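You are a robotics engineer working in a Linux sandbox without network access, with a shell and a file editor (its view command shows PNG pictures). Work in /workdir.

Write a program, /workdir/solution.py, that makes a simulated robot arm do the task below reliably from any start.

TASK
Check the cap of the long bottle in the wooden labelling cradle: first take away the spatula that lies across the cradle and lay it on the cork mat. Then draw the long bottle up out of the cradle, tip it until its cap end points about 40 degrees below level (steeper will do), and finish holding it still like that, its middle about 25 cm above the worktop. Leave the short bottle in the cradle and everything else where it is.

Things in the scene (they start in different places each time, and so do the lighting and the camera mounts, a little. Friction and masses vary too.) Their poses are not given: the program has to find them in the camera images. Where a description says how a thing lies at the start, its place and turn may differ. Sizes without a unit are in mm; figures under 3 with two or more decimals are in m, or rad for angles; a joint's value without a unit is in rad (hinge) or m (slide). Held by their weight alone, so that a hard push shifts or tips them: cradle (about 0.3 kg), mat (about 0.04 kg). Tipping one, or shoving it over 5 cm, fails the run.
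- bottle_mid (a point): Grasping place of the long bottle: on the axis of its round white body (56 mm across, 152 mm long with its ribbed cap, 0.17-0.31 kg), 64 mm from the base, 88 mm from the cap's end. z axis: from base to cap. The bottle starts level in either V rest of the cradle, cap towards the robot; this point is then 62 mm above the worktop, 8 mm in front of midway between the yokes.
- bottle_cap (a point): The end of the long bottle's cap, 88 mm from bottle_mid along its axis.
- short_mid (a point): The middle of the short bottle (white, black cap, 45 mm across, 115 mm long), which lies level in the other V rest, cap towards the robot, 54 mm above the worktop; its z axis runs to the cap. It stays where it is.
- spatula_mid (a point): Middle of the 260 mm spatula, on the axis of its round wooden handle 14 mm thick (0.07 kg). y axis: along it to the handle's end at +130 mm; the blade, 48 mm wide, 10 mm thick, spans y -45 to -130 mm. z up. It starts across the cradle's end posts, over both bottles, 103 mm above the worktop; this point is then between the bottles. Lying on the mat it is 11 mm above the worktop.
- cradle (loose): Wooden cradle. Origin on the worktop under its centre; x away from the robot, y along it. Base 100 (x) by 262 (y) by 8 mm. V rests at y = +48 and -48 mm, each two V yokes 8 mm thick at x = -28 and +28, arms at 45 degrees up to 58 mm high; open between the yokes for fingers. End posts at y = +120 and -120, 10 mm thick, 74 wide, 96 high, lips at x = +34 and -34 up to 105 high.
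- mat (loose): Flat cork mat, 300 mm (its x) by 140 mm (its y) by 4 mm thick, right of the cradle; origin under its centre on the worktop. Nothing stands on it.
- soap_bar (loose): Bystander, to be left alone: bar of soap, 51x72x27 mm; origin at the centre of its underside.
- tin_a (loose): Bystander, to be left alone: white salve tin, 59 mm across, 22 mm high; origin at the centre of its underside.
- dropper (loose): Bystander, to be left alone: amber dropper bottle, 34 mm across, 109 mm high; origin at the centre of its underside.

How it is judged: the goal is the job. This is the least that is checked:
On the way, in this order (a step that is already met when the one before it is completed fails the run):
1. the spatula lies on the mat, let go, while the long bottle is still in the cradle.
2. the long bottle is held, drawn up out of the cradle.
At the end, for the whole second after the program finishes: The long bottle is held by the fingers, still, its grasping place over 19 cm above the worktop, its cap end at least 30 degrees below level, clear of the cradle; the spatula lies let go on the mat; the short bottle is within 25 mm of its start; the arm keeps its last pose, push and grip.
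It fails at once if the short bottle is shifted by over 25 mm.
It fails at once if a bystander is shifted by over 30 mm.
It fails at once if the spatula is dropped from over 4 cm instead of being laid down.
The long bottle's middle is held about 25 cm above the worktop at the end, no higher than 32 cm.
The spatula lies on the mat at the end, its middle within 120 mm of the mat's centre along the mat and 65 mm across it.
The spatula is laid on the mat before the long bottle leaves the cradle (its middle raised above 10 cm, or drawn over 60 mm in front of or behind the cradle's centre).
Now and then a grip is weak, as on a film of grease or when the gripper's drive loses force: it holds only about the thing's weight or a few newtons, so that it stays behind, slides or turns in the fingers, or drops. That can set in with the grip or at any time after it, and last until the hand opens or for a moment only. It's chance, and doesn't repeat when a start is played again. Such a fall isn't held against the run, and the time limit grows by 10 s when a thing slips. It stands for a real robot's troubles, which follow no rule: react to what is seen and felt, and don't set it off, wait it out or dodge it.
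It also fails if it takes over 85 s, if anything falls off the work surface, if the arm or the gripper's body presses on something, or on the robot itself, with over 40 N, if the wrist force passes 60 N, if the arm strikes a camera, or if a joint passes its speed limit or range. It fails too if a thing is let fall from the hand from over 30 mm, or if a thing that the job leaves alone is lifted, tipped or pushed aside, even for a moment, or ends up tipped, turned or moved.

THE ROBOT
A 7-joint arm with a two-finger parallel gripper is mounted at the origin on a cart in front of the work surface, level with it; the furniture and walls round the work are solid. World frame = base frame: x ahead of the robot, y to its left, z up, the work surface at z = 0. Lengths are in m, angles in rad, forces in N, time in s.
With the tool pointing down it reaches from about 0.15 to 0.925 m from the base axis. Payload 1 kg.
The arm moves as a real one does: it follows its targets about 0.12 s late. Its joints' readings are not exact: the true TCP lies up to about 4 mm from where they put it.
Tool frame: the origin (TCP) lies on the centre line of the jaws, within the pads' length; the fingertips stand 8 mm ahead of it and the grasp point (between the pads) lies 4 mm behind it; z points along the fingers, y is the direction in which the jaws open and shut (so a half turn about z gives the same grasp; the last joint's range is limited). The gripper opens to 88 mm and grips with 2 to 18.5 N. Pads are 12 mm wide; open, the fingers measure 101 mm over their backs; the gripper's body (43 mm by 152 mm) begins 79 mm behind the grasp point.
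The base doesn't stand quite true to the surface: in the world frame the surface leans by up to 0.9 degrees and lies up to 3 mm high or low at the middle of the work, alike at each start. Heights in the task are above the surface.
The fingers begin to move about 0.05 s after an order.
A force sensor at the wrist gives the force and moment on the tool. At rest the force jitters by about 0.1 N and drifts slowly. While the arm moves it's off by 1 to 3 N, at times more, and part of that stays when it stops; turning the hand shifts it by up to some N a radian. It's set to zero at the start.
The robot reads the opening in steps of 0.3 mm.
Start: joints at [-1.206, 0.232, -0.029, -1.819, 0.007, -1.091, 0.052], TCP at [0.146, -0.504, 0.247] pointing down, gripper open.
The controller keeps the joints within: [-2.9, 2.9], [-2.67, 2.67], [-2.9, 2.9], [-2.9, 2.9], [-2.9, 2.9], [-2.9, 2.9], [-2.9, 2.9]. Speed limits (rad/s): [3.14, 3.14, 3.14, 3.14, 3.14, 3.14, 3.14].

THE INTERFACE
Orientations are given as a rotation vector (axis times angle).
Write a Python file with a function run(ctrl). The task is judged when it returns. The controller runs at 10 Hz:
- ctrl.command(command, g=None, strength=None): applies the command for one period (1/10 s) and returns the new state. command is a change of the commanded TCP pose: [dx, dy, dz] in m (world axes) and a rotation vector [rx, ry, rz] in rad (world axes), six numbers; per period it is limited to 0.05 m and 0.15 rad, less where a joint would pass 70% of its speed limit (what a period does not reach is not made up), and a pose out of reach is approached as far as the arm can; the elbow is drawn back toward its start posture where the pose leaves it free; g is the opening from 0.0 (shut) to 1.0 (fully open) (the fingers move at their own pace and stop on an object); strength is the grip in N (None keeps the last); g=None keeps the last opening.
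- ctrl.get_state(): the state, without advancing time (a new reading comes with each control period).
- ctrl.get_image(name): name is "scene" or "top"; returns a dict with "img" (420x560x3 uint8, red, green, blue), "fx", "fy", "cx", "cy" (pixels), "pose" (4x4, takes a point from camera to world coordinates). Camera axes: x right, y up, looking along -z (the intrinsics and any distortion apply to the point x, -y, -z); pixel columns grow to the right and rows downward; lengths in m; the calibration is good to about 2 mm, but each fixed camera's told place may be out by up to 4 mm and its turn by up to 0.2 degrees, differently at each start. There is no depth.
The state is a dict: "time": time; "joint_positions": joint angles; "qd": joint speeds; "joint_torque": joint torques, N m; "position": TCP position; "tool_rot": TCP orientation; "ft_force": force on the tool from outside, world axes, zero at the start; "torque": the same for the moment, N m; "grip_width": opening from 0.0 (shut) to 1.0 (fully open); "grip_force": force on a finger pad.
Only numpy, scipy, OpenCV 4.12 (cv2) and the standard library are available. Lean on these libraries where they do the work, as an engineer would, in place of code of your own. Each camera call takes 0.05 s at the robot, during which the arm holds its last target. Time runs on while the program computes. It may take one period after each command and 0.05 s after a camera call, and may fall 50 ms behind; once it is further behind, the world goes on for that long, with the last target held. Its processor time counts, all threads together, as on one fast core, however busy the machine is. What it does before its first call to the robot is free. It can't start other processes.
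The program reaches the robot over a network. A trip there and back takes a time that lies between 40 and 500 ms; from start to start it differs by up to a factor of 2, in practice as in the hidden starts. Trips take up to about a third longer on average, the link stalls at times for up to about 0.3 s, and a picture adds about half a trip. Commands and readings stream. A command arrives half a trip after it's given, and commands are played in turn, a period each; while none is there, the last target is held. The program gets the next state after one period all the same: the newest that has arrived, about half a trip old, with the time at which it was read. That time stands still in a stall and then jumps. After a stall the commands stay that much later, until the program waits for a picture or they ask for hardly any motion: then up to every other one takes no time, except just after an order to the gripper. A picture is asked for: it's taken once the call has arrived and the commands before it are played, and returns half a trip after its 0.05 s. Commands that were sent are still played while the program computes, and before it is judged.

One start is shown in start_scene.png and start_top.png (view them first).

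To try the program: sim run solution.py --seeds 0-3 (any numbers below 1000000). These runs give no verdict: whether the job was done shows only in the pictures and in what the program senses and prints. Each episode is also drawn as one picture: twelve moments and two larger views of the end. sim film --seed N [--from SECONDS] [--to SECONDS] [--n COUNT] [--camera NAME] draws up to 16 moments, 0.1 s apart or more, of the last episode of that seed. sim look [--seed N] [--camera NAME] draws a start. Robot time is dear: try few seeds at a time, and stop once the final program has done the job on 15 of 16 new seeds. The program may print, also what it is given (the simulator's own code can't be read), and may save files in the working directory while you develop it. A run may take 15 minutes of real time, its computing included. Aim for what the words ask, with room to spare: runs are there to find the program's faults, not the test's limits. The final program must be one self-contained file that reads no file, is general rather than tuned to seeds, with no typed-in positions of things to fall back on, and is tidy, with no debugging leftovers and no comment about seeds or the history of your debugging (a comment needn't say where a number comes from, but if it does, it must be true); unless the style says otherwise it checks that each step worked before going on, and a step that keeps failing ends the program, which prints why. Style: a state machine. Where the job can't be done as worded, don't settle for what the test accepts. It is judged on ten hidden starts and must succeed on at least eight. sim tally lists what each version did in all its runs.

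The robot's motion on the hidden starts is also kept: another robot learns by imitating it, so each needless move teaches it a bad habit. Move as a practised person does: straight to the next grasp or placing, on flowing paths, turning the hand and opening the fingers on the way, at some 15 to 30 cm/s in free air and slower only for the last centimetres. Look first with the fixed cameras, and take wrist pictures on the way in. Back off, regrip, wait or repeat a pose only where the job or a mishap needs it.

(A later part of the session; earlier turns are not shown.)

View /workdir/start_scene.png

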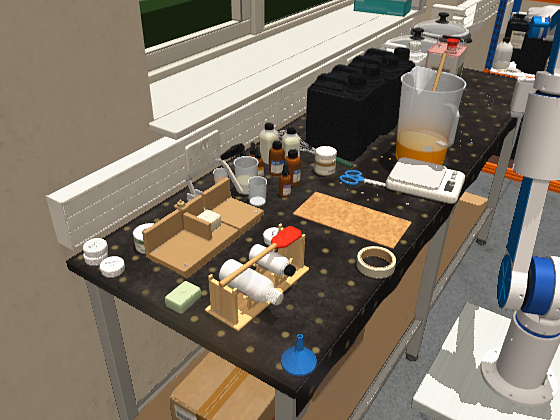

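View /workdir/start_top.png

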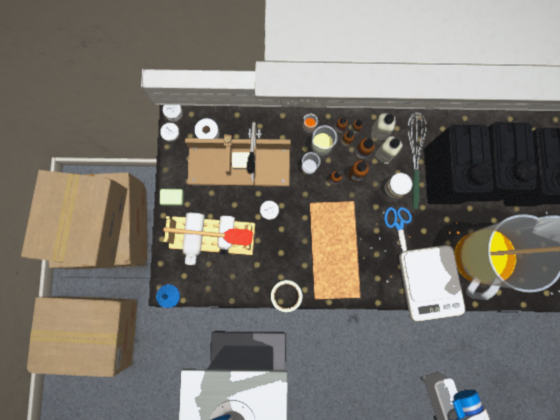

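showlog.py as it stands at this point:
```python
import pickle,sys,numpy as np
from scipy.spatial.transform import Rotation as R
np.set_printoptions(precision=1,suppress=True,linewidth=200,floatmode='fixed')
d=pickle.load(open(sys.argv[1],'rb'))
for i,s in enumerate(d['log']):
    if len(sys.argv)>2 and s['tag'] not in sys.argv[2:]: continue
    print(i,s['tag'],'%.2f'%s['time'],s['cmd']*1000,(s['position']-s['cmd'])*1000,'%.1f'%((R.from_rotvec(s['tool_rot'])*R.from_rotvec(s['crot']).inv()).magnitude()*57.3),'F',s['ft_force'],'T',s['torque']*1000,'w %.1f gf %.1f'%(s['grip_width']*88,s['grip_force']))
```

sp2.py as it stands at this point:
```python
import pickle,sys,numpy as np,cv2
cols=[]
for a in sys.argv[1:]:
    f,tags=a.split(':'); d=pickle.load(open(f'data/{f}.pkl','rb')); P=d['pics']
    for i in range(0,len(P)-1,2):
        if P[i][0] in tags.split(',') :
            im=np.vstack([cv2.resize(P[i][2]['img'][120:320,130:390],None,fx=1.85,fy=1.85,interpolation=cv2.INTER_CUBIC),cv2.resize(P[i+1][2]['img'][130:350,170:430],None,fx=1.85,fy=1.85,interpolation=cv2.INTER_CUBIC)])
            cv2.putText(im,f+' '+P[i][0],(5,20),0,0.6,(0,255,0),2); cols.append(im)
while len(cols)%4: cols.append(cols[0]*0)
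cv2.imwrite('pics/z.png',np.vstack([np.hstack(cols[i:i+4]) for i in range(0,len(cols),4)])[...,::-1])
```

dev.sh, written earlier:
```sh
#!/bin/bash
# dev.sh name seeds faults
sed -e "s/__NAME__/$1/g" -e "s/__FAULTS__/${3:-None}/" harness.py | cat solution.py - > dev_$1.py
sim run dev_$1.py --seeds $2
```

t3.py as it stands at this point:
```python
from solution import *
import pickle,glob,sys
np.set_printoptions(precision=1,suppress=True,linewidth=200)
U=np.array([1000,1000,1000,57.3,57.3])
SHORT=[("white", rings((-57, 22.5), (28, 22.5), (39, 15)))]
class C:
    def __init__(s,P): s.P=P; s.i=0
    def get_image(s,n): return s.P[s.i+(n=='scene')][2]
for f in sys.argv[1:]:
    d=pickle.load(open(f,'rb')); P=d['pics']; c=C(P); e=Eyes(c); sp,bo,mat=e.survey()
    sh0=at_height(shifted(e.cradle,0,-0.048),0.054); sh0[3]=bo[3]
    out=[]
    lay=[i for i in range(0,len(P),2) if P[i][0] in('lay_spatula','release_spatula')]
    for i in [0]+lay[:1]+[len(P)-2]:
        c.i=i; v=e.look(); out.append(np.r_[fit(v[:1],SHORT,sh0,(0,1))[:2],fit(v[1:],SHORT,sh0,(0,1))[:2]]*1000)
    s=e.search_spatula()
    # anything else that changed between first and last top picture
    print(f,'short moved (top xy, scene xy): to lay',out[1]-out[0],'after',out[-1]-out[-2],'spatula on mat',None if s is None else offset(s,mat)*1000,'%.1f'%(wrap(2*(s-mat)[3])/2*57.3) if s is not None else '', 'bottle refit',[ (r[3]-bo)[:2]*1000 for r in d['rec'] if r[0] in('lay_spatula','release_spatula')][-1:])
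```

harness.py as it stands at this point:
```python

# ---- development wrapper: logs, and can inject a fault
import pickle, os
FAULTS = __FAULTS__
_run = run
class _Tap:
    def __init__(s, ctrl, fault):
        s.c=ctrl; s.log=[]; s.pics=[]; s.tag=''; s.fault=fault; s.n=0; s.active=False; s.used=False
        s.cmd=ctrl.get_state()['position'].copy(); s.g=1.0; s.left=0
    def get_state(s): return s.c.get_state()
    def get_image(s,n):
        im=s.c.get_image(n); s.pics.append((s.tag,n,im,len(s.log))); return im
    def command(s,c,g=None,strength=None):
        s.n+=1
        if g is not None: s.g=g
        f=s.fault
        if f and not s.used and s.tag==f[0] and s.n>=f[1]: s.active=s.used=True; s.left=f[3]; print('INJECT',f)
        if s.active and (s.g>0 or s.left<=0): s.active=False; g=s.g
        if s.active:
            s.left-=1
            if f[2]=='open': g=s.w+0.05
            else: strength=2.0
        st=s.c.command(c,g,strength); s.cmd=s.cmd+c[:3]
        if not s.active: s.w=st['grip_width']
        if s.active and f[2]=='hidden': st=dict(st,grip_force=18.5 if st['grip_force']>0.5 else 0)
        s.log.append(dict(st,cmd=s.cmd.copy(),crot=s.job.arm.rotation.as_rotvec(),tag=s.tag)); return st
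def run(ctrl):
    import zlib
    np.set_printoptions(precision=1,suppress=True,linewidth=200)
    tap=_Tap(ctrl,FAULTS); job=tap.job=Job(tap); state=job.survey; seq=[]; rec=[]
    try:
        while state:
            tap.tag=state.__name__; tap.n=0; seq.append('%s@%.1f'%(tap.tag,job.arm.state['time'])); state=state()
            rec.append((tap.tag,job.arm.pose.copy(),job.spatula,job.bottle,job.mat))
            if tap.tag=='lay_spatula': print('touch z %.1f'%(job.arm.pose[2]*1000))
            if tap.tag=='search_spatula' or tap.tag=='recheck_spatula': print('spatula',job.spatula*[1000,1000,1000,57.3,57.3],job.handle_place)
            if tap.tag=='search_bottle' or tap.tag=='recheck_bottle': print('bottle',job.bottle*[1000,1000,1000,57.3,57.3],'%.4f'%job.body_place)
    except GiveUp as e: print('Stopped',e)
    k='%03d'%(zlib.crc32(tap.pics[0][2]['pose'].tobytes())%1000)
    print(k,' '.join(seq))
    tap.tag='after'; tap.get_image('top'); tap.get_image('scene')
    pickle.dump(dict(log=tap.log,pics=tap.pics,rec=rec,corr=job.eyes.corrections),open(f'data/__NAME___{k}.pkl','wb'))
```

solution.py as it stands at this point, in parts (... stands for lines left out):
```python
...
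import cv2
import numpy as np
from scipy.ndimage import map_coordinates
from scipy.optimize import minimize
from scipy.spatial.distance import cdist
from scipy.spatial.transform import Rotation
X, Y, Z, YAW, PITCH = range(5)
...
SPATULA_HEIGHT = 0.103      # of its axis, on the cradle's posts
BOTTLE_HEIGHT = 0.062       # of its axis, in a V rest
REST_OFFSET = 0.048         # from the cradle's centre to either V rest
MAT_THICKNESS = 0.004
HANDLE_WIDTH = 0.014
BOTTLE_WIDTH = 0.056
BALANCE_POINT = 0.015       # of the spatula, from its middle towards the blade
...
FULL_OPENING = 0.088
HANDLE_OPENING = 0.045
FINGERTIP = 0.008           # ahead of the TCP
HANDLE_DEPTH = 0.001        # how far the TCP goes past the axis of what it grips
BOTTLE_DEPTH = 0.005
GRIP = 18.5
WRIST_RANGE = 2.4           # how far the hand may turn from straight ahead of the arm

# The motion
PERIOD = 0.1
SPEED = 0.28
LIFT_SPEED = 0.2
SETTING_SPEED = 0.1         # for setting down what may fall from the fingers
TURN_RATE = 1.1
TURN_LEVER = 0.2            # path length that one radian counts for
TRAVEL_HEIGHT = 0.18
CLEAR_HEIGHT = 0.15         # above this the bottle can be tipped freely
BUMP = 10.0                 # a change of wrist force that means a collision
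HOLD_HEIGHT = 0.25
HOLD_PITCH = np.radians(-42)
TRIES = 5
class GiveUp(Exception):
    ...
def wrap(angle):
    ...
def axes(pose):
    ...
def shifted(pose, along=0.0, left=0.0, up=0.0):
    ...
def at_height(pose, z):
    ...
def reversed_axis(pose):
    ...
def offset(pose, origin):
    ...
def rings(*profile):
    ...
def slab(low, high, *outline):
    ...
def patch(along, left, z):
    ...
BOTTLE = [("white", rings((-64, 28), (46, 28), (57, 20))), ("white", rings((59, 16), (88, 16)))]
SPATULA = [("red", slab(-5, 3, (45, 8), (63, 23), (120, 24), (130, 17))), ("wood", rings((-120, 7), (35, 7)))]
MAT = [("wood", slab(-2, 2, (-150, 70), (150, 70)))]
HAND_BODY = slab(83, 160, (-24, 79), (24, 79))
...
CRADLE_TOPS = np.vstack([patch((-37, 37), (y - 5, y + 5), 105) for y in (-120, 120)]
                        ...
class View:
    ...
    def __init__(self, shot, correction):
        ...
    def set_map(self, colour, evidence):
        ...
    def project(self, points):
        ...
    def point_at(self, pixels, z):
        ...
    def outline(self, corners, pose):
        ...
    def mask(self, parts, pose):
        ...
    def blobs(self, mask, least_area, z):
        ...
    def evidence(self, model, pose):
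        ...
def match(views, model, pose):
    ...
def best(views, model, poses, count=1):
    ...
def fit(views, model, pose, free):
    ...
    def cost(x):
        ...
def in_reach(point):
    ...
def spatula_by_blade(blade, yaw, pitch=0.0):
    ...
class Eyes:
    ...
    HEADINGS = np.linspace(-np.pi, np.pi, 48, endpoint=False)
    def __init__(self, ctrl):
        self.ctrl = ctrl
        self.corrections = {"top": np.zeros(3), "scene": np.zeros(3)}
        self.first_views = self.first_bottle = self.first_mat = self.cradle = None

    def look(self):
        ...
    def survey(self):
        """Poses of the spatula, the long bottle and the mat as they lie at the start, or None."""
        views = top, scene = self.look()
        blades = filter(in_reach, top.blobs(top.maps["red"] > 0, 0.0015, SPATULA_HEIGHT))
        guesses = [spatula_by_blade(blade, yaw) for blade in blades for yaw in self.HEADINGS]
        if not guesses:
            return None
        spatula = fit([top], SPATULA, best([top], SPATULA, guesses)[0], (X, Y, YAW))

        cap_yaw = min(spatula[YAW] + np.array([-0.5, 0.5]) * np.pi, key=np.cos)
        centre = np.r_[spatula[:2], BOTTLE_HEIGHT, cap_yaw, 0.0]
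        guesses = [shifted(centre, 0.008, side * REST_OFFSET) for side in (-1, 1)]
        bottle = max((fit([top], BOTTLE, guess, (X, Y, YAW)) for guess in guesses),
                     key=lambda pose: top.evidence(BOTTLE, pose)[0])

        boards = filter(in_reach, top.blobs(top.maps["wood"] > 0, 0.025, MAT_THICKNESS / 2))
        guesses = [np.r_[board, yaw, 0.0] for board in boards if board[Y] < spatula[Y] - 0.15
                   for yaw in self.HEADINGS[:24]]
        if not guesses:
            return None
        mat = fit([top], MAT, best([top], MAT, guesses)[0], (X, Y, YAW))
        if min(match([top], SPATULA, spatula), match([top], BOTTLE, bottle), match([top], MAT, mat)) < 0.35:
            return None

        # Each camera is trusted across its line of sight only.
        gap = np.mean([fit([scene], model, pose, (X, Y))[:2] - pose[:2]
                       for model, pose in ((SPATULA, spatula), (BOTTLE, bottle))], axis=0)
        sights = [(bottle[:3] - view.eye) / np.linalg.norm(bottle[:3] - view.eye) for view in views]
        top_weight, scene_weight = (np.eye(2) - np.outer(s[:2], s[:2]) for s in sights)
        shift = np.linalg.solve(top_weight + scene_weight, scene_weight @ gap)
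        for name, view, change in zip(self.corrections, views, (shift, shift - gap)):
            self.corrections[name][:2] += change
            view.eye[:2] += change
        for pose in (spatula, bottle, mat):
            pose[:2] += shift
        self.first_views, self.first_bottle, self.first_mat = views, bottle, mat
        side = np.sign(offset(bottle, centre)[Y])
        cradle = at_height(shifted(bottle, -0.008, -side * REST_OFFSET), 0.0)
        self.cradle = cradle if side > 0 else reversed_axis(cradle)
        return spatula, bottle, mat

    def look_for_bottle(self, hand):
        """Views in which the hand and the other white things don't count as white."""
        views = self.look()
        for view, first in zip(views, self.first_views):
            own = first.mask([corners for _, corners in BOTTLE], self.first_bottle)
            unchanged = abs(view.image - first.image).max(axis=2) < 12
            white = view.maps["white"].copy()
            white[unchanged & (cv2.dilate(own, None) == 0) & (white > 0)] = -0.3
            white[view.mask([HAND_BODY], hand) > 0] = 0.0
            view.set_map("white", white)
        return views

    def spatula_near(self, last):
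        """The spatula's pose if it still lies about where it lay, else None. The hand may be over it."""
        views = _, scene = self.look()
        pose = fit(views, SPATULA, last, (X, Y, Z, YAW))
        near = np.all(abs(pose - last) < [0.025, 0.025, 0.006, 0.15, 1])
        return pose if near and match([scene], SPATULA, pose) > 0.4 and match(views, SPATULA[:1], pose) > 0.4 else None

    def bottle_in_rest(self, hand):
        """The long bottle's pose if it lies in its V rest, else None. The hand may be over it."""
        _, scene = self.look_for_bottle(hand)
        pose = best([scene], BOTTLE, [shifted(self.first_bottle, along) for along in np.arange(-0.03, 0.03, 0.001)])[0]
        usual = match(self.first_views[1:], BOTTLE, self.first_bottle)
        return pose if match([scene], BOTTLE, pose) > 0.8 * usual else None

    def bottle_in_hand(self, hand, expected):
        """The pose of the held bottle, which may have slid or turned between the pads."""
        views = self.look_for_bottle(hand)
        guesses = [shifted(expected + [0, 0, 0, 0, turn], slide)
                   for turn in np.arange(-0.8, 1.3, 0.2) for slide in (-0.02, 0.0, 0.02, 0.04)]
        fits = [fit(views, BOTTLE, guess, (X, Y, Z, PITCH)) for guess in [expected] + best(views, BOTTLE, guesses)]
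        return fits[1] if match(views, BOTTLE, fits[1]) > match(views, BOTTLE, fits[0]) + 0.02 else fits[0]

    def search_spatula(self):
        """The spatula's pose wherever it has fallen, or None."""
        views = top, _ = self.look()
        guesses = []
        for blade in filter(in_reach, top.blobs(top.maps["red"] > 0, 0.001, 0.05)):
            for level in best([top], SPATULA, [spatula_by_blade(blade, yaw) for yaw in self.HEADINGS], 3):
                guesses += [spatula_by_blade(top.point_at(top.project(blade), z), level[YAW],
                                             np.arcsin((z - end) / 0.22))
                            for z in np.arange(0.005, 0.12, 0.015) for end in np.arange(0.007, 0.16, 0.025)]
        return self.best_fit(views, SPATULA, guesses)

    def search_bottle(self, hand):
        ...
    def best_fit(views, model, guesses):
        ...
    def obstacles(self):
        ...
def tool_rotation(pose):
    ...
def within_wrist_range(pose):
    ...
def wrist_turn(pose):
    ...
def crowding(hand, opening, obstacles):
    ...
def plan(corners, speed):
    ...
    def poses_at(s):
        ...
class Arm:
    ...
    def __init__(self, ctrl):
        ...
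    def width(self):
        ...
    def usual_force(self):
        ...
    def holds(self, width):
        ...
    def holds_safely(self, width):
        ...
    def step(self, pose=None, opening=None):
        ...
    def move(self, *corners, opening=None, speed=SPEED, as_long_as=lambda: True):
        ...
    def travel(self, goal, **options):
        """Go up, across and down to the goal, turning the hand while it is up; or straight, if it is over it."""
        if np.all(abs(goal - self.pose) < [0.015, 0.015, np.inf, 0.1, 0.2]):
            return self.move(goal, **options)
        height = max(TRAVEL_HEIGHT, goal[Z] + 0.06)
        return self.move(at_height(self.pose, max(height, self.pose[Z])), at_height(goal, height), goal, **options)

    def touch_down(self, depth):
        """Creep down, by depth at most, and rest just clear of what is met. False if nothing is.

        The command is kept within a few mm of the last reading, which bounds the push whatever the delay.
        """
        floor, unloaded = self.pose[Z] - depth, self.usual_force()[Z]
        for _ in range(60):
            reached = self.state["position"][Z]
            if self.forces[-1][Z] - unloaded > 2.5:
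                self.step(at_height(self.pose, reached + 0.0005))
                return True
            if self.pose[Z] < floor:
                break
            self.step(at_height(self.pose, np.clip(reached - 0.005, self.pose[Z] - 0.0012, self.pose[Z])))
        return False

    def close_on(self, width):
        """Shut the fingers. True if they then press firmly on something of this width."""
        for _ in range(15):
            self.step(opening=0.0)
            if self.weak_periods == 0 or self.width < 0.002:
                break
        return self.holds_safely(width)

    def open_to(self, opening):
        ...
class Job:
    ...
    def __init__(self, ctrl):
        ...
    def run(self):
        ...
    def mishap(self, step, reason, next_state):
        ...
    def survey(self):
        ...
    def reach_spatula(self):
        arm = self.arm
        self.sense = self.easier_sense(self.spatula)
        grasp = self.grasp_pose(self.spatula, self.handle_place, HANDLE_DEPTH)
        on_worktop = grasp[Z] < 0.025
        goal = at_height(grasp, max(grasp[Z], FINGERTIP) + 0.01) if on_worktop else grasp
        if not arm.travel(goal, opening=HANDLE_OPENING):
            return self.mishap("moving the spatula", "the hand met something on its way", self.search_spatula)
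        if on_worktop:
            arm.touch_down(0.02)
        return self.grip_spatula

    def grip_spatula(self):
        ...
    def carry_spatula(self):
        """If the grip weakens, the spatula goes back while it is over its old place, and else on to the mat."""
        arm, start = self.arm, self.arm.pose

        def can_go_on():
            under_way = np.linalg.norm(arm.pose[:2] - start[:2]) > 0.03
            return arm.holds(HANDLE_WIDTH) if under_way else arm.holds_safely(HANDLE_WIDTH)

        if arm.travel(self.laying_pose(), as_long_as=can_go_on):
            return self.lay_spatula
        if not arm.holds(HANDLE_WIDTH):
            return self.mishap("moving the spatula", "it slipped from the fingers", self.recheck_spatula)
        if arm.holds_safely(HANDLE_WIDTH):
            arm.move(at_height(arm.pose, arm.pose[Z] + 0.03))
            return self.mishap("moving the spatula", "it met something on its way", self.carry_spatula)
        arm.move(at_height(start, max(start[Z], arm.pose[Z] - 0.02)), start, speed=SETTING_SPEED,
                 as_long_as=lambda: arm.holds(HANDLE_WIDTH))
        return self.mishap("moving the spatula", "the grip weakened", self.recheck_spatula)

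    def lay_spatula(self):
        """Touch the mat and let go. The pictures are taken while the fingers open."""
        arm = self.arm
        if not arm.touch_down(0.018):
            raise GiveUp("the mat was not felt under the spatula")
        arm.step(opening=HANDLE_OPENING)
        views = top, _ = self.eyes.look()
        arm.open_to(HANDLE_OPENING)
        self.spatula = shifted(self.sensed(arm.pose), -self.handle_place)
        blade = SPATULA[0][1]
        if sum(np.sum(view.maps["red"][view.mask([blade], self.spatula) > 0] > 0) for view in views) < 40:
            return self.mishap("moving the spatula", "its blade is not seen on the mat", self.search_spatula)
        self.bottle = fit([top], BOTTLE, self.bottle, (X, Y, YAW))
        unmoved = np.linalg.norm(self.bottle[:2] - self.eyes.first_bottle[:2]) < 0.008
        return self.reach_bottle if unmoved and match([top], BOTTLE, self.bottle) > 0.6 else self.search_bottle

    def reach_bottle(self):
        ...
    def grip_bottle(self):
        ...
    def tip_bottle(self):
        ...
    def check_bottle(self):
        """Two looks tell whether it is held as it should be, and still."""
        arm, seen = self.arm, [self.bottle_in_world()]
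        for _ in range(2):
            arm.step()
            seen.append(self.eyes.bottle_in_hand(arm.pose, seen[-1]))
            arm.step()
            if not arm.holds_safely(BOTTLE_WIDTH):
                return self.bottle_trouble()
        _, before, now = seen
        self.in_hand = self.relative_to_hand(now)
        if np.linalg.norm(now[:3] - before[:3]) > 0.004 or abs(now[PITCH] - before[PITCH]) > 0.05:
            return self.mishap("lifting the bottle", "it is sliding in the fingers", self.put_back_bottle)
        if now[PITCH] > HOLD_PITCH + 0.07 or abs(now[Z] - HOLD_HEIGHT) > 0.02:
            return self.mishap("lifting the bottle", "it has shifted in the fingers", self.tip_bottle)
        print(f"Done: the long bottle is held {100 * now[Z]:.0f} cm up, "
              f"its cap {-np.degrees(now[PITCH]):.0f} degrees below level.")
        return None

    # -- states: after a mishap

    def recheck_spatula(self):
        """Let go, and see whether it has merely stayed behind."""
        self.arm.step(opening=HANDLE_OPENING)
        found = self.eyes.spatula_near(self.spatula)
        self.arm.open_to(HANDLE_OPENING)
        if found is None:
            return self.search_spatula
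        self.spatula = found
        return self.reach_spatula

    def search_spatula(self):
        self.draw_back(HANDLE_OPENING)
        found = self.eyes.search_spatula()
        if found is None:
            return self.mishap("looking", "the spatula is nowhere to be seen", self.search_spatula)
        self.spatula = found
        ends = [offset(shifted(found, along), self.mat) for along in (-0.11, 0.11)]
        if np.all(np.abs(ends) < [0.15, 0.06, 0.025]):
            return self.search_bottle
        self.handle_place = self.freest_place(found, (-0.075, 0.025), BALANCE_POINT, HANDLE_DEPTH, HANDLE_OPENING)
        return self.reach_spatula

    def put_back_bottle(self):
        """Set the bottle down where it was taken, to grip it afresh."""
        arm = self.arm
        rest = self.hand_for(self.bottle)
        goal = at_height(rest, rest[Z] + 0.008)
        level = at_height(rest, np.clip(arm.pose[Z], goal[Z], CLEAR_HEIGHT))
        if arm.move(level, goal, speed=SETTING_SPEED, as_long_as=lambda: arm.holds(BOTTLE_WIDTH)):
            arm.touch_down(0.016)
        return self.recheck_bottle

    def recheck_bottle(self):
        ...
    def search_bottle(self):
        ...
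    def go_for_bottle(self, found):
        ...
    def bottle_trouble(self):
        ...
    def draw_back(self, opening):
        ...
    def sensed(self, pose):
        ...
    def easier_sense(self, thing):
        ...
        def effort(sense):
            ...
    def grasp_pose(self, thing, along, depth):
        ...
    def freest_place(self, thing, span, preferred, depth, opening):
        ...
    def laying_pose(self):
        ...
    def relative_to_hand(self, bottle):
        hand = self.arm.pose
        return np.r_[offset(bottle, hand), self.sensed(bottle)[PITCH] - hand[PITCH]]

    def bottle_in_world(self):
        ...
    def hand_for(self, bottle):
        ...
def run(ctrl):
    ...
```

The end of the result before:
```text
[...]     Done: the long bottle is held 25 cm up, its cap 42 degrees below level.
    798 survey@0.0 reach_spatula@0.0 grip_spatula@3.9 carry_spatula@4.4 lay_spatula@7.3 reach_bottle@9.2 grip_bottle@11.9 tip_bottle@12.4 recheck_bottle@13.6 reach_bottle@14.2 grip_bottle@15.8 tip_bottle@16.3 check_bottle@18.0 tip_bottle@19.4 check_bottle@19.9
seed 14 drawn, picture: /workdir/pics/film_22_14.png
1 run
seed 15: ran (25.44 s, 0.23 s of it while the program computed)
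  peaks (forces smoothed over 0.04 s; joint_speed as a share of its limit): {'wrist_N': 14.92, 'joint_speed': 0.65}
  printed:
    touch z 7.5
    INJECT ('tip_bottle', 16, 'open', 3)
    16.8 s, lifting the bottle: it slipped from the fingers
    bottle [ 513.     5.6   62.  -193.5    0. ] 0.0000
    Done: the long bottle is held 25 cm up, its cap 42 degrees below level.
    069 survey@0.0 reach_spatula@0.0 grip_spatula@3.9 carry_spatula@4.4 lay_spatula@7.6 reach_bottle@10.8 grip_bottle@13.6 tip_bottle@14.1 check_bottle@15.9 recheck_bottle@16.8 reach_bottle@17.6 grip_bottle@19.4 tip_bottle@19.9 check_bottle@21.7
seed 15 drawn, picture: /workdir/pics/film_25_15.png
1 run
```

```bash
cd /workdir; python3 showlog.py data/g2_522.pkl tip_bottle put_back_bottle recheck_bottle | cut -c1-150 | head -16; python3 t3.py data/g*.pkl; python3 sp2.py g3_798:survey,recheck_bottle,after g4_069:survey,check_bottle,recheck_bottle; for f in data/[afg]*.pkl; do python3 showlog.py $f grip_bottle | tail -2 | cut -c40-150;echo; done
```

View /workdir/pics/z.png

```text
128 tip_bottle 13.97 [612.1  77.1  61.0] [-0.0  0.1 -3.1] 0.1 F [1.2 0.6 1.1] T [ 171.7 -121.5   37.1] w 54.9 gf 18.5
129 tip_bottle 14.07 [612.1  77.1  69.1] [ -0.0   0.0 -11.2] 0.1 F [0.8 0.6 0.7] T [171.3 -88.6  31.9] w 55.2 gf 4.4
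130 tip_bottle 14.17 [612.1  77.1  81.3] [ -1.3  -1.2 -23.0] 0.1 F [ 0.4  0.1 -0.5] T [17.4  0.3 22.0] w 58.9 gf 0.0
131 tip_bottle 14.27 [612.1  77.1  97.6] [ -1.4  -1.4 -34.0] 0.2 F [ 0.2 -0.4 -0.6] T [-3.8 -0.9 13.8] w 59.2 gf 0.0
132 tip_bottle 14.37 [612.1  77.1 107.4] [ -0.7  -1.1 -33.0] 0.3 F [ 1.2 -0.4 -0.3] T [ 15.1 -18.8  14.1] w 59.2 gf 0.0
133 tip_bottle 14.47 [612.1  77.1 111.4] [ -0.1  -0.8 -22.3] 0.2 F [ 0.4 -0.8 -0.4] T [ -5.4 -12.1  17.4] w 59.2 gf 0.0
134 put_back_bottle 14.57 [612.1  77.1 107.8] [ 0.7 -0.6 -5.2] 0.1 F [ 1.0 -0.4 -0.0] T [  0.5 -10.8   7.3] w 59.2 gf 0.0
135 put_back_bottle 14.67 [612.1  77.1  99.5] [ 0.7 -0.5 10.6] 0.5 F [ 0.4 -0.5  0.1] T [ 6.7  4.7 19.0] w 59.2 gf 0.0
136 put_back_bottle 14.77 [612.1  77.1  89.7] [ 0.5 -0.4 21.2] 0.5 F [ 0.5 -0.3  0.4] T [ 8.0 -2.8 16.7] w 59.2 gf 0.0
137 put_back_bottle 14.87 [612.1  77.1  80.2] [ 1.3 -0.3 26.1] 0.4 F [ 0.1 -0.4  0.2] T [-8.5  3.1  8.8] w 58.9 gf 0.0
138 put_back_bottle 14.97 [612.1  77.1  72.7] [ 1.4 -0.3 24.3] 0.3 F [ 0.9 -0.8 -0.2] T [-4.0  1.3 19.1] w 46.2 gf 0.0
139 put_back_bottle 15.07 [613.5  76.8  97.0] [-0.4  0.1 -8.0] 0.1 F [-9.4  0.3 34.8] T [ 277.1 1744.0    2.4] w 33.3 gf 25.3
140 recheck_bottle 15.16 [613.5  76.8  97.0] [  4.7  -0.5 -10.5] 1.0 F [ 0.9  0.1 12.3] T [-247.9  -67.5  -82.0] w 39.2 gf 17.7
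153 tip_bottle 17.06 [613.7  77.0  61.0] [ 0.1 -0.4 -3.1] 0.1 F [ 1.1 -0.1  0.6] T [ 41.3 -93.6   0.9] w 55.2 gf 18.5
154 tip_bottle 17.16 [613.7  77.0  69.1] [  0.1  -0.4 -11.2] 0.1 F [1.4 0.0 0.3] T [  49.3 -155.3   -2.9] w 55.2 gf 18.5
155 tip_bottle 17.26 [613.7  77.0  81.3] [ -1.2  -0.3 -23.2] 0.1 F [ 0.5  0.2 -2.4] T [52.7 -6.4  8.3] w 55.2 gf 18.5
data/g1_193.pkl short moved (top xy, scene xy): to lay [-0.1 -0.2  0.1 -0.4] after [-89.9   8.2  -0.1  -0.6] spatula on mat [  5.4 -21.3  23.9] -3.8 bottle refit [array([-0.3, -0.4])]
data/g2_522.pkl short moved (top xy, scene xy): to lay [-0.1 -1.1  0.4 -0.3] after [ 1.9 -3.5  2.7 -4.3] spatula on mat [  6.7 -17.2  15.5] -1.8 bottle refit [array([-0.1, -0.1])]
data/g3_798.pkl short moved (top xy, scene xy): to lay [ 0.1  0.5 -0.2  0.4] after [-4.7  2.1 -3.8  3.5] spatula on mat [ -3.8 -26.5  20.9] -5.0 bottle refit [array([ 1.5, -0. ])]
data/g4_069.pkl short moved (top xy, scene xy): to lay [-0.2  0.1 -0.3 -0.2] after [-2.  -0.5  0.5 -0.2] spatula on mat [  7.5 -21.7  16.8] -1.9 bottle refit [array([-0.3, -0.7])]
0] [-1.3  0.7  0.4] 0.1 F [-1.8  2.6  1.1] T [507.8 203.4 -17.4] w 55.5 gf 1.3
0] [-0.9  0.3  0.4] 0.1 F [-1.0  0.9 -0.1] T [221.4 128.9   4.0] w 54.9 gf 18.5

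0] [ 0.1 -0.6  1.0] 0.1 F [-0.0 -0.7  0.2] T [-35.4  24.5  26.2] w 61.9 gf 0.0
0] [-0.0  0.1  0.9] 0.1 F [0.3 0.2 1.0] T [121.6 -76.5   6.0] w 54.9 gf 18.5

0] [0.3 0.1 1.1] 0.1 F [-1.1 -0.3  0.3] T [ -5.9  34.7 -21.0] w 64.8 gf 0.0
0] [0.4 0.8 1.0] 0.2 F [-0.8 -1.0 -0.1] T [-179.0   42.5  -53.6] w 54.9 gf 18.5

0] [ 0.1 -0.6  1.0] 0.1 F [-0.5  0.1  0.2] T [-2.4 18.6 -1.7] w 63.2 gf 0.0
0] [ 0.0 -0.2  0.9] 0.1 F [-0.3  0.5  0.8] T [117.2  13.6 -17.0] w 54.9 gf 18.5

7] [ 0.2 -0.6  1.0] 0.1 F [1.3 0.3 0.1] T [  2.5  -6.8 -21.4] w 69.2 gf 0.0
7] [0.3 0.1 0.9] 0.1 F [1.3 0.2 0.4] T [-28.4  27.1 -35.6] w 54.9 gf 18.5

0] [ 0.1 -0.6  1.1] 0.1 F [-0.1 -0.2  0.2] T [18.2 -4.6  1.1] w 66.2 gf 0.0
0] [0.3 0.1 1.0] 0.2 F [0.3 0.0 0.7] T [-16.3 -68.7 -36.5] w 54.9 gf 18.5

0] [ 0.1 -0.5  0.9] 0.1 F [ 0.5 -0.3 -0.1] T [1.7 0.4 6.7] w 57.2 gf 0.0
0] [ 0.1 -0.4  0.9] 0.1 F [ 0.8 -0.2 -0.6] T [ 22.6 -53.7   2.1] w 55.2 gf 18.5

0] [ 0.1 -0.5  1.0] 0.1 F [ 0.0  0.3 -0.1] T [17.6  4.7 -5.9] w 57.2 gf 0.0
0] [-0.1 -0.8  0.7] 0.1 F [-0.4  0.2 -2.5] T [133.5 -76.2  10.8] w 54.9 gf 18.5

0] [ 0.2 -0.4  1.0] 0.1 F [-0.3 -0.1  0.4] T [ 9.2 -3.1 -4.3] w 63.2 gf 0.0
0] [ 0.1 -0.7  0.9] 0.1 F [-0.8 -0.5  1.9] T [-128.1   40.1    6.7] w 54.9 gf 18.5
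```

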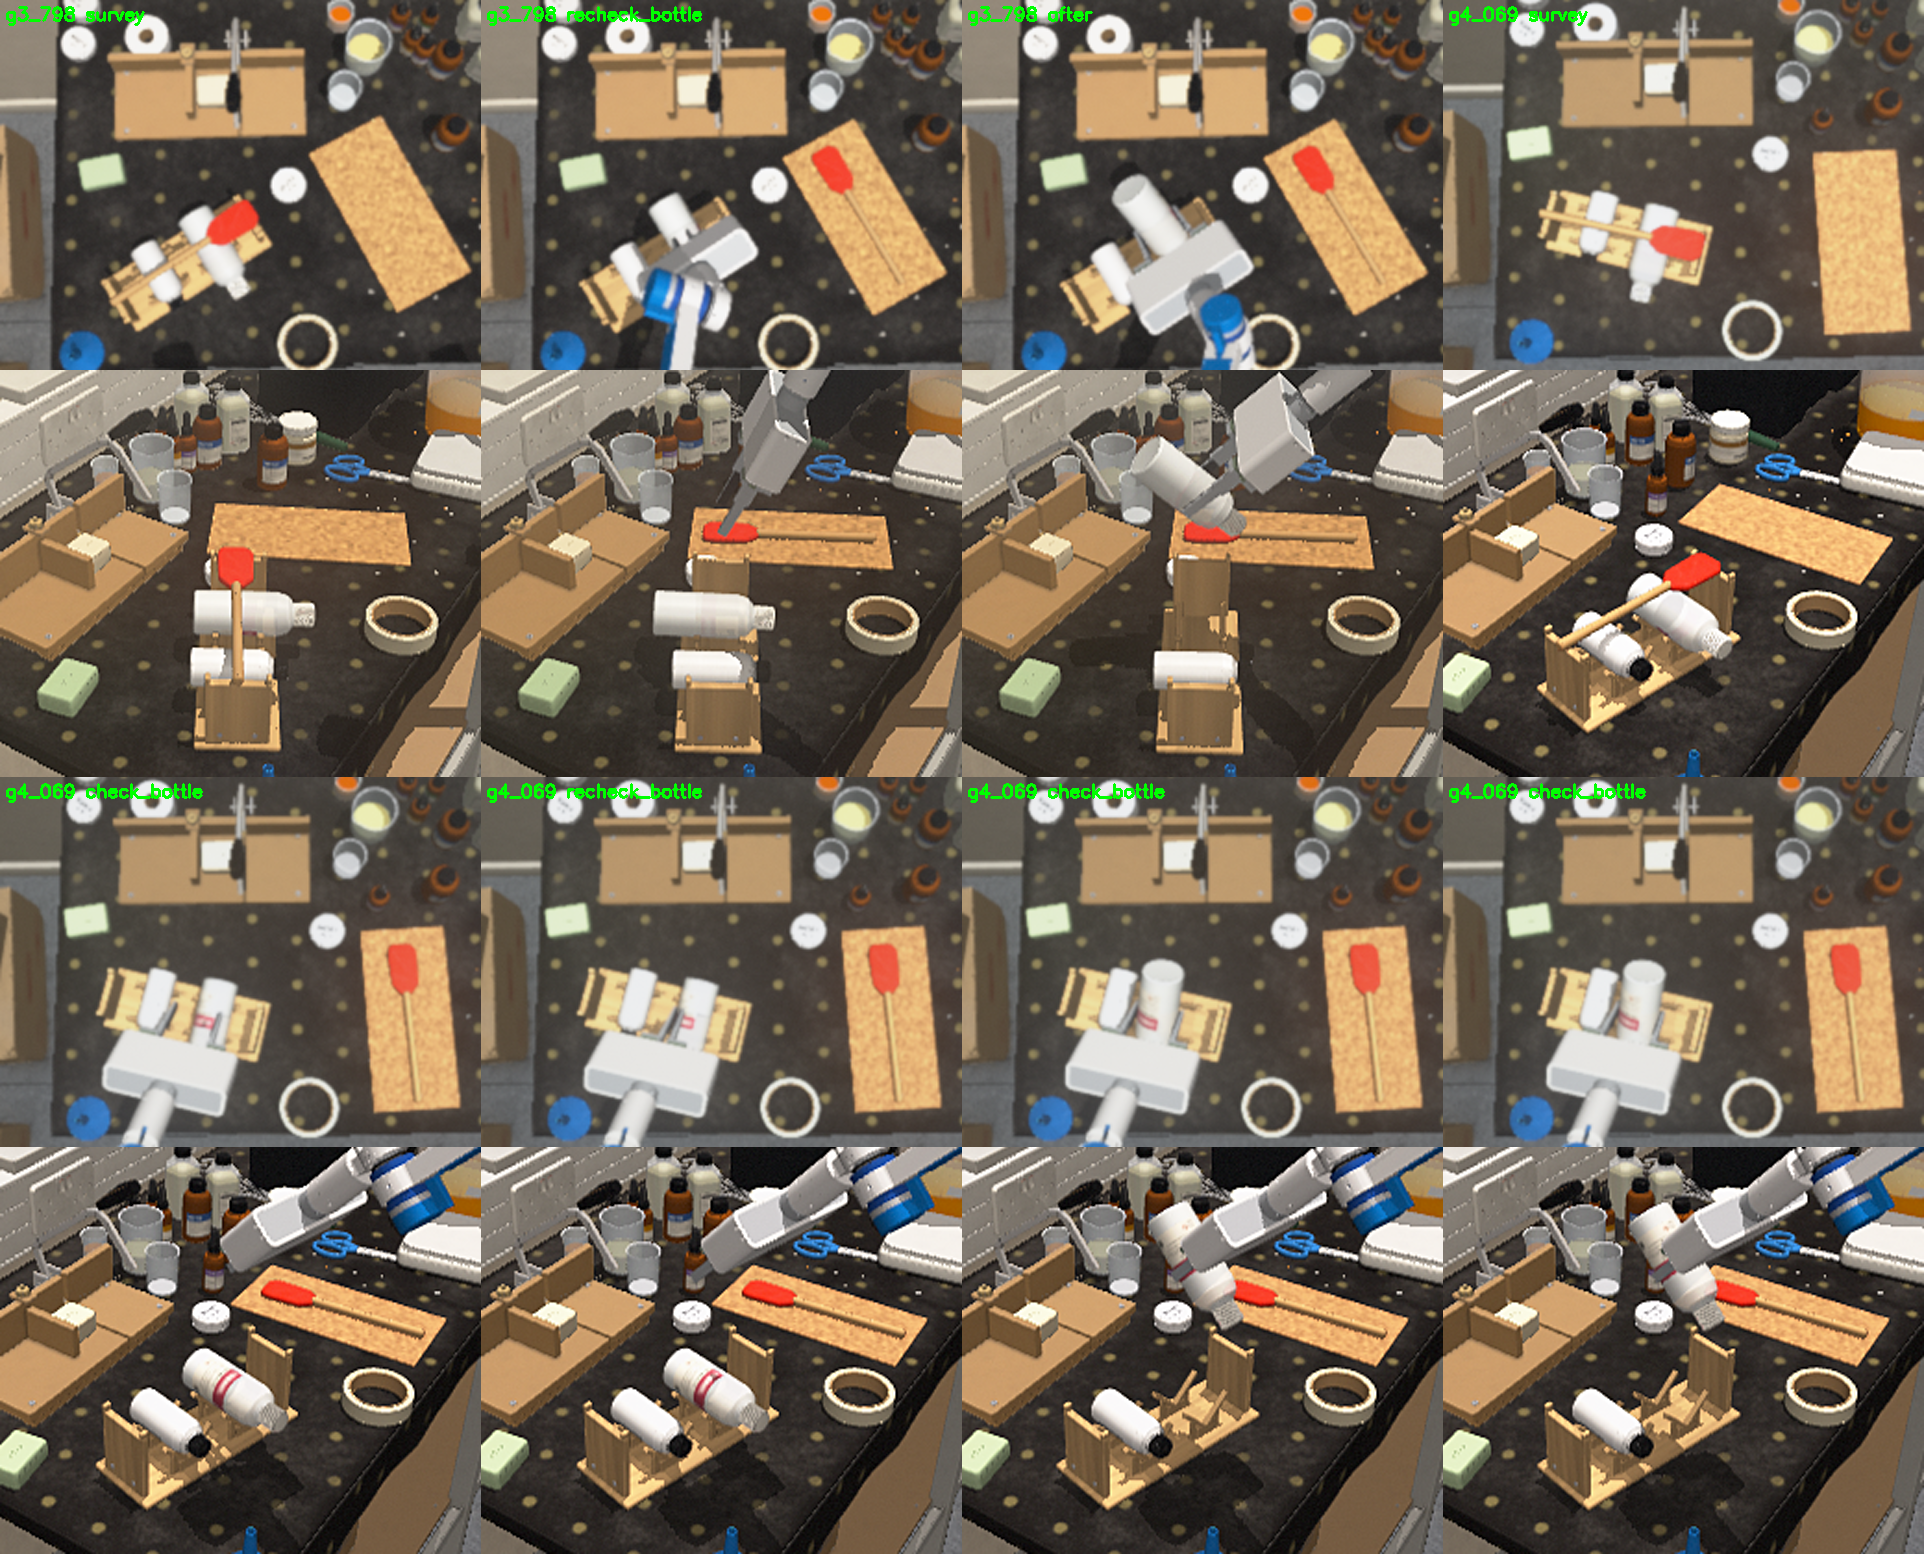

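```bash
cd /workdir; python3 - <<'E'
s=open('solution.py').read()
def rep(a,b):
    global s
    assert s.count(a)==1,(s.count(a),a)
    s=s.replace(a,b)
def between(a,b,new):
    global s
    i=s.index(a); j=s.index(b,i); s=s[:i]+new+s[j:]
rep("self.first_views = self.first_bottle = self.first_mat = self.cradle = None","self.first_views = self.first_spatula = self.first_bottle = self.first_mat = self.cradle = None")
rep("self.first_views, self.first_bottle, self.first_mat = views, bottle, mat","self.first_views, self.first_spatula, self.first_bottle, self.first_mat = views, spatula, bottle, mat")
between("    def look_for_bottle","    def bottle_in_rest",'''    def look_for(self, model, first_pose, hand):
        """Views in which neither the hand nor what is unchanged since the survey counts for the model's colours."""
        views = self.look()
        for view, first in zip(views, self.first_views):
            own = cv2.dilate(first.mask([corners for _, corners in model], first_pose), None) > 0
            others = (abs(view.image - first.image).max(axis=2) < 12) & ~own
            hidden = view.mask([HAND_BODY], hand) > 0
            for colour in dict(model):
                evidence = view.maps[colour]
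                view.set_map(colour, np.where(hidden, 0.0, np.where(others, np.minimum(evidence, -0.3), evidence)))
        return views

    def spatula_near(self, last, hand):
        """The spatula's pose if it still lies about where it lay, else None. The hand may be over it."""
        _, scene = self.look_for(SPATULA, self.first_spatula, hand)
        pose = fit([scene], SPATULA, last, (X, Y, YAW))
        near = np.linalg.norm(pose[:2] - last[:2]) < 0.012 and abs(pose[YAW] - last[YAW]) < 0.1
        return pose if near and match([scene], SPATULA, pose) > 0.35 else None

''')
s=s.replace("self.look_for_bottle(hand)","self.look_for(BOTTLE, self.first_bottle, hand)")
rep('''    def search_spatula(self):
        """The spatula's pose wherever it has fallen, or None."""
        views = top, _ = self.look()''','''    def search_spatula(self, hand):
        """The spatula's pose wherever it has fallen, or None."""
        views = top, _ = self.look_for(SPATULA, self.first_spatula, hand)''')
rep("self.eyes.search_spatula()","self.eyes.search_spatula(self.arm.pose)")
rep("self.eyes.spatula_near(self.spatula)","self.eyes.spatula_near(self.spatula, self.arm.pose)")
between("    def touch_down","    def close_on",'''    def touch_down(self, floor):
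        """Creep down, no lower than floor, and rest just clear of what is met. False if nothing is.

        The command is kept within a few mm of the last reading, which bounds the push whatever the delay.
        """
        unloaded = self.usual_force()[Z]
        for _ in range(80):
            reached = self.state["position"][Z]
            if self.forces[-1][Z] - unloaded > 2.5:
                self.step(at_height(self.pose, reached + 0.0005))
                return True
            if reached < floor + 0.0015:
                break
            self.step(at_height(self.pose, np.clip(max(reached - 0.005, floor), self.pose[Z] - 0.0015, self.pose[Z])))
        return False

    def set_down(self, rest, width):
        """Take a slipping thing back to its rest, creeping where fingers that had lost it would come down on it."""
        above = at_height(rest, np.clip(self.pose[Z], rest[Z], rest[Z] + width / 2 + 0.016))
        level = at_height(rest, np.clip(self.pose[Z], above[Z], max(above[Z], CLEAR_HEIGHT)))
        if self.move(level, above, speed=LIFT_SPEED, as_long_as=lambda: self.holds(width)):
            self.touch_down(rest[Z] - 0.003)

''')
rep("SETTING_SPEED = 0.1         # for setting down what may fall from the fingers\n","")
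rep("arm.touch_down(0.02)","arm.touch_down(goal[Z] - 0.02)")
rep("arm.touch_down(0.018)","arm.touch_down(arm.pose[Z] - 0.018)")
between("        arm.move(at_height(start, max(start[Z]","    def lay_spatula",'''        return self.mishap("moving the spatula", "the grip weakened", self.put_back_spatula)

''')
rep('''    def recheck_spatula(self):''','''    def put_back_spatula(self):
        """Set the spatula down where it was taken, to grip it afresh."""
        self.arm.set_down(self.grasp_pose(self.spatula, self.handle_place, HANDLE_DEPTH), HANDLE_WIDTH)
        if not self.arm.holds(HANDLE_WIDTH):
            return self.recheck_spatula
        self.arm.open_to(HANDLE_OPENING)
        return self.reach_spatula

    def recheck_spatula(self):''')
between("        arm = self.arm\n        rest = self.hand_for(self.bottle)","        return self.recheck_bottle\n\n    def recheck_bottle",'''        self.arm.set_down(self.hand_for(self.bottle), BOTTLE_WIDTH)
''')
open('solution.py','w').write(s)
E
sed -i 's/s=e.search_spatula()/s=e.search_spatula(d["rec"][-1][1])/' t3.py; python3 t3.py data/[afg]*.pkl | cut -d' ' -f1,14-
cat > t4.py <<'E'
from solution import *
import pickle,glob,sys
np.set_printoptions(precision=1,suppress=True,linewidth=200)
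U=np.array([1000,1000,1000,57.3,57.3])
class C:
    def __init__(s,P): s.P=P; s.i=0
    def get_image(s,n): return s.P[s.i+(n=='scene')][2]
for f in sys.argv[1:]:
    d=pickle.load(open(f,'rb')); P=d['pics']; c=C(P); e=Eyes(c); sp,bo,mat=e.survey()
    for i in range(2,len(P),2):
        c.i=i; tag=P[i][0]; L=d['log'][P[i][3]-1]; R=Rotation.from_rotvec(L['crot']).apply([1,0,0])
        hand=np.r_[L['cmd'],np.arctan2(R[1],R[0]),np.arcsin(R[2])]
        if tag in('find_spatula','search_spatula'): print(f,tag,e.search_spatula(hand)*U)
        if tag=='recheck_spatula':
            v=e.look_for(SPATULA,sp,hand); p=fit(v[1:],SPATULA,sp,(0,1,3)); print(f,tag,(p-sp)*U,match(v[1:],SPATULA,p))
        if tag=='recheck_bottle':
            v=e.look_for(BOTTLE,bo,hand); p=e.bottle_in_rest(hand); print(f,tag,None if p is None else (offset(p,bo)*1000, match(v[1:],BOTTLE,p)/match(e.first_views[1:],BOTTLE,bo)))
        if tag in('check_bottle','after'):
            ex=reversed_axis(shifted(hand,-0.002,0,0.005)); p=e.bottle_in_hand(hand,ex); print(f,tag,offset(p,ex)*1000,'%.1f'%((p-ex)[4]*57.3),'%.2f'%match(e.look_for(BOTTLE,bo,hand),BOTTLE,p))
E
python3 t4.py data/[afg]*.pkl
```

```text
data/a_0.pkl 0.2 -0.4] after [-0.5 -3.2  0.3 -2.4] spatula on mat [-1.5 -9.2  8.2] 0.1 bottle refit [array([ 0.9, -0.7])]
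data/f1_612.pkl 0.4 -0.5] after [-0.1 -1.4  0.2 -1.1] spatula on mat [  4.  -16.9   6.6] -0.6 bottle refit [array([-0.9, -0.1])]
data/f2_402.pkl -0.1 -0.3] after [-87.1 -23.5   0.8  -1.7] spatula on mat [0.6 1.2 6.4] 1.0 bottle refit [array([ 0.2, -0.7])]
data/f3_496.pkl  0.8 -0.7] after [-3.1 -0.5 -0.3 -0.2] spatula on mat [  6.4 -16.9   8.9] 0.1 bottle refit [array([-0. ,  0.1])]
data/f4_076.pkl  0.  -0.3] after [-64.2 -14.9   0.6  -5. ] spatula on mat [-6.1 17.   7.5] -1.8 bottle refit [array([0., 0.])]
data/g1_193.pkl -0.4] after [-89.9   8.2  -0.1  -0.6] spatula on mat [  6.4 -15.    6.1] 0.7 bottle refit [array([-0.3, -0.4])]
data/g2_522.pkl -0.3] after [ 1.9 -3.5  2.7 -4.3] spatula on mat [  7.3 -14.7   7.4] -0.3 bottle refit [array([-0.1, -0.1])]
data/g3_798.pkl -0.2  0.4] after [-4.7  2.1 -3.8  3.5] spatula on mat [ -2.1 -17.7   7.5] 0.5 bottle refit [array([ 1.5, -0. ])]
data/g4_069.pkl -0.2] after [-2.  -0.5  0.5 -0.2] spatula on mat [  7.9 -18.4   2.3] 0.2 bottle refit [array([-0.3, -0.7])]
data/a_0.pkl check_bottle [-6.  3.  0.] -1.1 0.76
data/a_0.pkl after [-4.6  2.4 -0.7] -0.9 0.76
data/f1_612.pkl find_spatula [523.9  22.2 102.3 -83.9  -0.5]
data/f1_612.pkl check_bottle [-2.6  3.4 -1.2] -1.4 0.63
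data/f1_612.pkl after [-1.7  2.  -0.9] -1.4 0.62
data/f2_402.pkl find_spatula [ 518.4 -139.9   64.2 -104.6  -28.9]
data/f2_402.pkl check_bottle [-1.9  2.6 -0.3] -1.1 0.78
data/f2_402.pkl after [-0.9  2.7 -1.4] -1.2 0.78
data/f3_496.pkl check_bottle [-2.2  2.1 -0. ] -1.7 0.61
data/f3_496.pkl after [-1.9  0.8  0.7] -1.8 0.61
data/f4_076.pkl find_spatula [588.2  76.3 103.7 -86.5  -0.8]
data/f4_076.pkl find_spatula [ 531.8 -306.     9.5   -5.9   -0.3]
data/f4_076.pkl check_bottle [-1.3  3.4 -5.8] -2.8 0.67
data/f4_076.pkl after [-0.8  3.  -5.5] -3.0 0.67
data/g1_193.pkl recheck_spatula [-1.4 -0.4  0.   1.2  0. ] 0.2502437942421123
data/g1_193.pkl search_spatula [551.9  43.6 102.5 -96.6  -0.4]
data/g1_193.pkl check_bottle [-1.8  3.1 -0.8] -2.6 0.63
data/g1_193.pkl check_bottle [-0.9  2.2 -1.3] -1.9 0.63
data/g1_193.pkl after [-1.   2.  -1.2] -2.1 0.63
data/g2_522.pkl recheck_bottle (array([-1.,  0.,  0.]), np.float64(1.0641323797307485))
data/g2_522.pkl check_bottle [-1.3  3.6  1.6] 0.5 0.51
data/g2_522.pkl check_bottle [-0.5  4.4  0.3] 0.3 0.51
data/g2_522.pkl after [-1.   4.4  0.7] -0.3 0.51
data/g3_798.pkl recheck_bottle (array([-27.,   0.,   0.]), np.float64(1.2804463011661464))
data/g3_798.pkl check_bottle [-17.4  -8.    5. ] 5.1 0.76
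data/g3_798.pkl check_bottle [-15.1  -7.    3.4] 5.4 0.76
data/g3_798.pkl check_bottle [-17.1  -7.6   3.2] 5.1 0.78
data/g3_798.pkl check_bottle [-15.2  -6.2   3.5] 4.9 0.78
data/g3_798.pkl after [-15.7  -7.5   3.3] 5.2 0.78
data/g4_069.pkl check_bottle [-14.4  26.2  35. ] 81.1 0.16
data/g4_069.pkl recheck_bottle (array([-4., -0.,  0.]), np.float64(0.943472810971348))
data/g4_069.pkl check_bottle [-5.3  1.6  2.3] 0.3 0.55
data/g4_069.pkl check_bottle [-4.1  1.7  0.9] 0.1 0.56
data/g4_069.pkl after [-4.3  1.9  1. ] -0.1 0.56
```

```bash
cd /workdir; python3 - <<'E'
s=open('solution.py').read()
def rep(a,b):
    global s
    assert s.count(a)==1,(s.count(a),a)
    s=s.replace(a,b)
rep('''                self.step(at_height(self.pose, reached + 0.0005))
                return True
''','''                self.ease_off(reached + 0.002, unloaded)
                return True
''')
rep('''    def set_down(self''','''    def ease_off(self, z, unloaded):
        """Rise to z and let the push die away, so that the fingers won't drag what they touched."""
        for _ in range(6):
            self.step(at_height(self.pose, z))
            if self.forces[-1][Z] - unloaded < 1.5:
                return

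    def set_down(self''')
rep('''        for _ in range(2):
            arm.step()
            seen.append''','''        arm.step()
        for _ in range(2):
            arm.step()
            seen.append''')
rep("np.linalg.norm(now[:3] - before[:3]) > 0.004","np.linalg.norm(offset(now, before)[[X, Z]]) > 0.004")
rep("return np.r_[offset(bottle, hand), self.sensed","return np.r_[offset(bottle, hand) * [1, 0, 1], self.sensed")
rep("match([scene], SPATULA, pose) > 0.35","match([scene], SPATULA, pose) > 0.3")
open('solution.py','w').write(s)
h=open('harness.py').read()
h=h.replace("print('INJECT',f)","""print('INJECT',f)
        if s.active and f[2]=='away':
            d=np.r_[f[4],0,0,0]/12
            for _ in range(12): s.c.command(d)
            for _ in range(3): s.c.command(d*0)
            for _ in range(6): s.c.command(d*0,1.0)
            for _ in range(5): s.c.command(np.r_[0,0,0.015,0,0,0])
            for _ in range(12): s.c.command(-d-np.r_[0,0,0.075/12,0,0,0],0.0)
            s.active=False""")
open('harness.py','w').write(h)
t=open('t3.py').read()
t=t.replace("    # anything","    m2=fit(v[:1],MAT,mat,(0,1,3)); print('   mat moved',(m2-mat)*U)\n    # anything")
open('t3.py','w').write(t)
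E
python3 t3.py data/g*.pkl | grep mat\ moved
(./dev.sh h1 16 "('carry_spatula',1,'open',4)" > o1 & ./dev.sh h2 17 "('carry_spatula',14,'open',3)" > o2 & ./dev.sh h3 18 "('tip_bottle',8,'away',3,(0.115,0,-0.09))" > o3 & ./dev.sh h4 19 "('tip_bottle',12,'weak',99)" > o4 & wait); cat o1 o2 o3 o4; python3 t3.py data/h*.pkl
```

```text
   mat moved [ 1.4 13.   0.   0.4  0. ]
   mat moved [ 0.2 14.7  0.   1.1  0. ]
   mat moved [-5.  10.2  0.   0.8  0. ]
   mat moved [-0.9 14.2  0.   1.   0. ]
seed 16: ran (21.14 s, 0.1 s of it while the program computed)
  peaks (forces smoothed over 0.04 s; joint_speed as a share of its limit): {'wrist_N': 8.18, 'joint_speed': 0.42}
  printed:
    INJECT ('carry_spatula', 1, 'open', 4)
    5.0 s, moving the spatula: it slipped from the fingers
    spatula [524.6 -23.  103.  -80.7   0. ] 0.015
    touch z 9.6
    Done: the long bottle is held 25 cm up, its cap 43 degrees below level.
    054 survey@0.0 reach_spatula@0.0 grip_spatula@3.8 carry_spatula@4.3 recheck_spatula@5.0 reach_spatula@5.7 grip_spatula@6.8 carry_spatula@7.2 lay_spatula@10.2 reach_bottle@12.5 grip_bottle@15.2 tip_bottle@15.7 check_bottle@17.4
seed 16 drawn, picture: /workdir/pics/film_26_16.png
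1 run
seed 17: ran (21.07 s, 0.33 s of it while the program computed)
  peaks (forces smoothed over 0.04 s; joint_speed as a share of its limit): {'wrist_N': 7.41, 'joint_speed': 0.43}
  printed:
    INJECT ('carry_spatula', 14, 'open', 3)
    6.7 s, moving the spatula: it slipped from the fingers
    spatula [559.5 -44.7 103.  -75.7   0. ] 0.015
    spatula [ 593.1 -246.2   50.5  -19.3  -18.8] -0.04249999999999997
    14.6 s, moving the spatula: the grip is weak
    15.8 s, moving the spatula: the grip is weak
    16.7 s, moving the spatula: the grip weakened
    18.8 s, moving the spatula: the grip is weak
    Stopped moving the spatula failed 5 times, last because the grip is weak
    060 survey@0.0 reach_spatula@0.0 grip_spatula@3.8 carry_spatula@4.5 recheck_spatula@6.7 search_spatula@7.7 reach_spatula@10.0 grip_spatula@13.5 grip_spatula@14.6 grip_spatula@15.8 carry_spatula@16.4 put_back_spatula@16.7 reach_spatula@17.3 grip_spatula@17.6
seed 17 drawn, picture: /workdir/pics/film_28_17.png
1 run
seed 18: ran (34.64 s, 0.41 s of it while the program computed)
  peaks (forces smoothed over 0.04 s; joint_speed as a share of its limit): {'wrist_N': 15.67, 'joint_speed': 0.44}
  printed:
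    touch z 9.1
    INJECT ('tip_bottle', 8, 'away', 3, (0.115, 0, -0.09))
    20.0 s, lifting the bottle: it slipped from the fingers
    bottle [ 573.7   77.7   62.  -195.8    0. ] -0.0020
    bottle [ 676.1   66.5   58.9 -182.5   -6.3] 0.0000
    30.1 s, lifting the bottle: it has shifted in the fingers
    Done: the long bottle is held 25 cm up, its cap 43 degrees below level.
    272 survey@0.0 reach_spatula@0.0 grip_spatula@3.9 carry_spatula@4.6 lay_spatula@7.8 reach_bottle@11.6 grip_bottle@14.7 tip_bottle@15.2 recheck_bottle@20.0 search_bottle@20.7 reach_bottle@22.6 grip_bottle@26.1 tip_bottle@26.6 check_bottle@28.3 tip_bottle@30.1 check_bottle@30.7
seed 18 drawn, picture: /workdir/pics/film_27_18.png
1 run
seed 19: ran (27.48 s, 0.21 s of it while the program computed)
  peaks (forces smoothed over 0.04 s; joint_speed as a share of its limit): {'wrist_N': 9.71, 'joint_speed': 0.45}
  printed:
    touch z 9.0
    INJECT ('tip_bottle', 12, 'weak', 99)
    14.8 s, lifting the bottle: the grip weakened or the bottle caught
    bottle [ 509.9  -16.    62.  -186.1    0. ] -0.0025
    Done: the long bottle is held 25 cm up, its cap 43 degrees below level.
    170 survey@0.0 reach_spatula@0.0 grip_spatula@3.8 carry_spatula@4.3 lay_spatula@7.5 reach_bottle@9.7 grip_bottle@12.6 tip_bottle@13.1 put_back_bottle@14.8 recheck_bottle@20.8 reach_bottle@21.4 grip_bottle@21.7 tip_bottle@22.2 check_bottle@24.0
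seed 19 drawn, picture: /workdir/pics/film_29_19.png
1 run
   mat moved [ 0.4 -0.4  0.  -0.1  0. ]
data/h1_054.pkl short moved (top xy, scene xy): to lay [ 0.2  0.   0.1 -0.3] after [-1.3 -1.2 -0.1 -0.6] spatula on mat [ 4.7 -2.4  5.8] 0.2 bottle refit [array([ 0.3, -0.6])]
   mat moved [ 0.4 -2.5  0.  -1.1  0. ]
data/h2_060.pkl short moved (top xy, scene xy): to lay [-0.3  0.   0.1 -0.2] after [-0.3  0.   0.1 -0.2] spatula on mat None  bottle refit []
   mat moved [ 0.3 -0.8  0.  -0.2  0. ]
data/h3_272.pkl short moved (top xy, scene xy): to lay [-0.6 -1.3 -0.  -0.1] after [-0.1 -0.5 -0.5 -0.3] spatula on mat [ 6.3 -4.6  4.6] 0.2 bottle refit [array([-0.2,  0.1])]
   mat moved [ 0.9 -0.5  0.  -0.3  0. ]
data/h4_170.pkl short moved (top xy, scene xy): to lay [ 0.5  0.  -0.2 -0.1] after [-2.9  1.9  0.1  2.1] spatula on mat [ 4.3 -7.9 11.5] 0.5 bottle refit [array([ 0.2, -0.6])]
```

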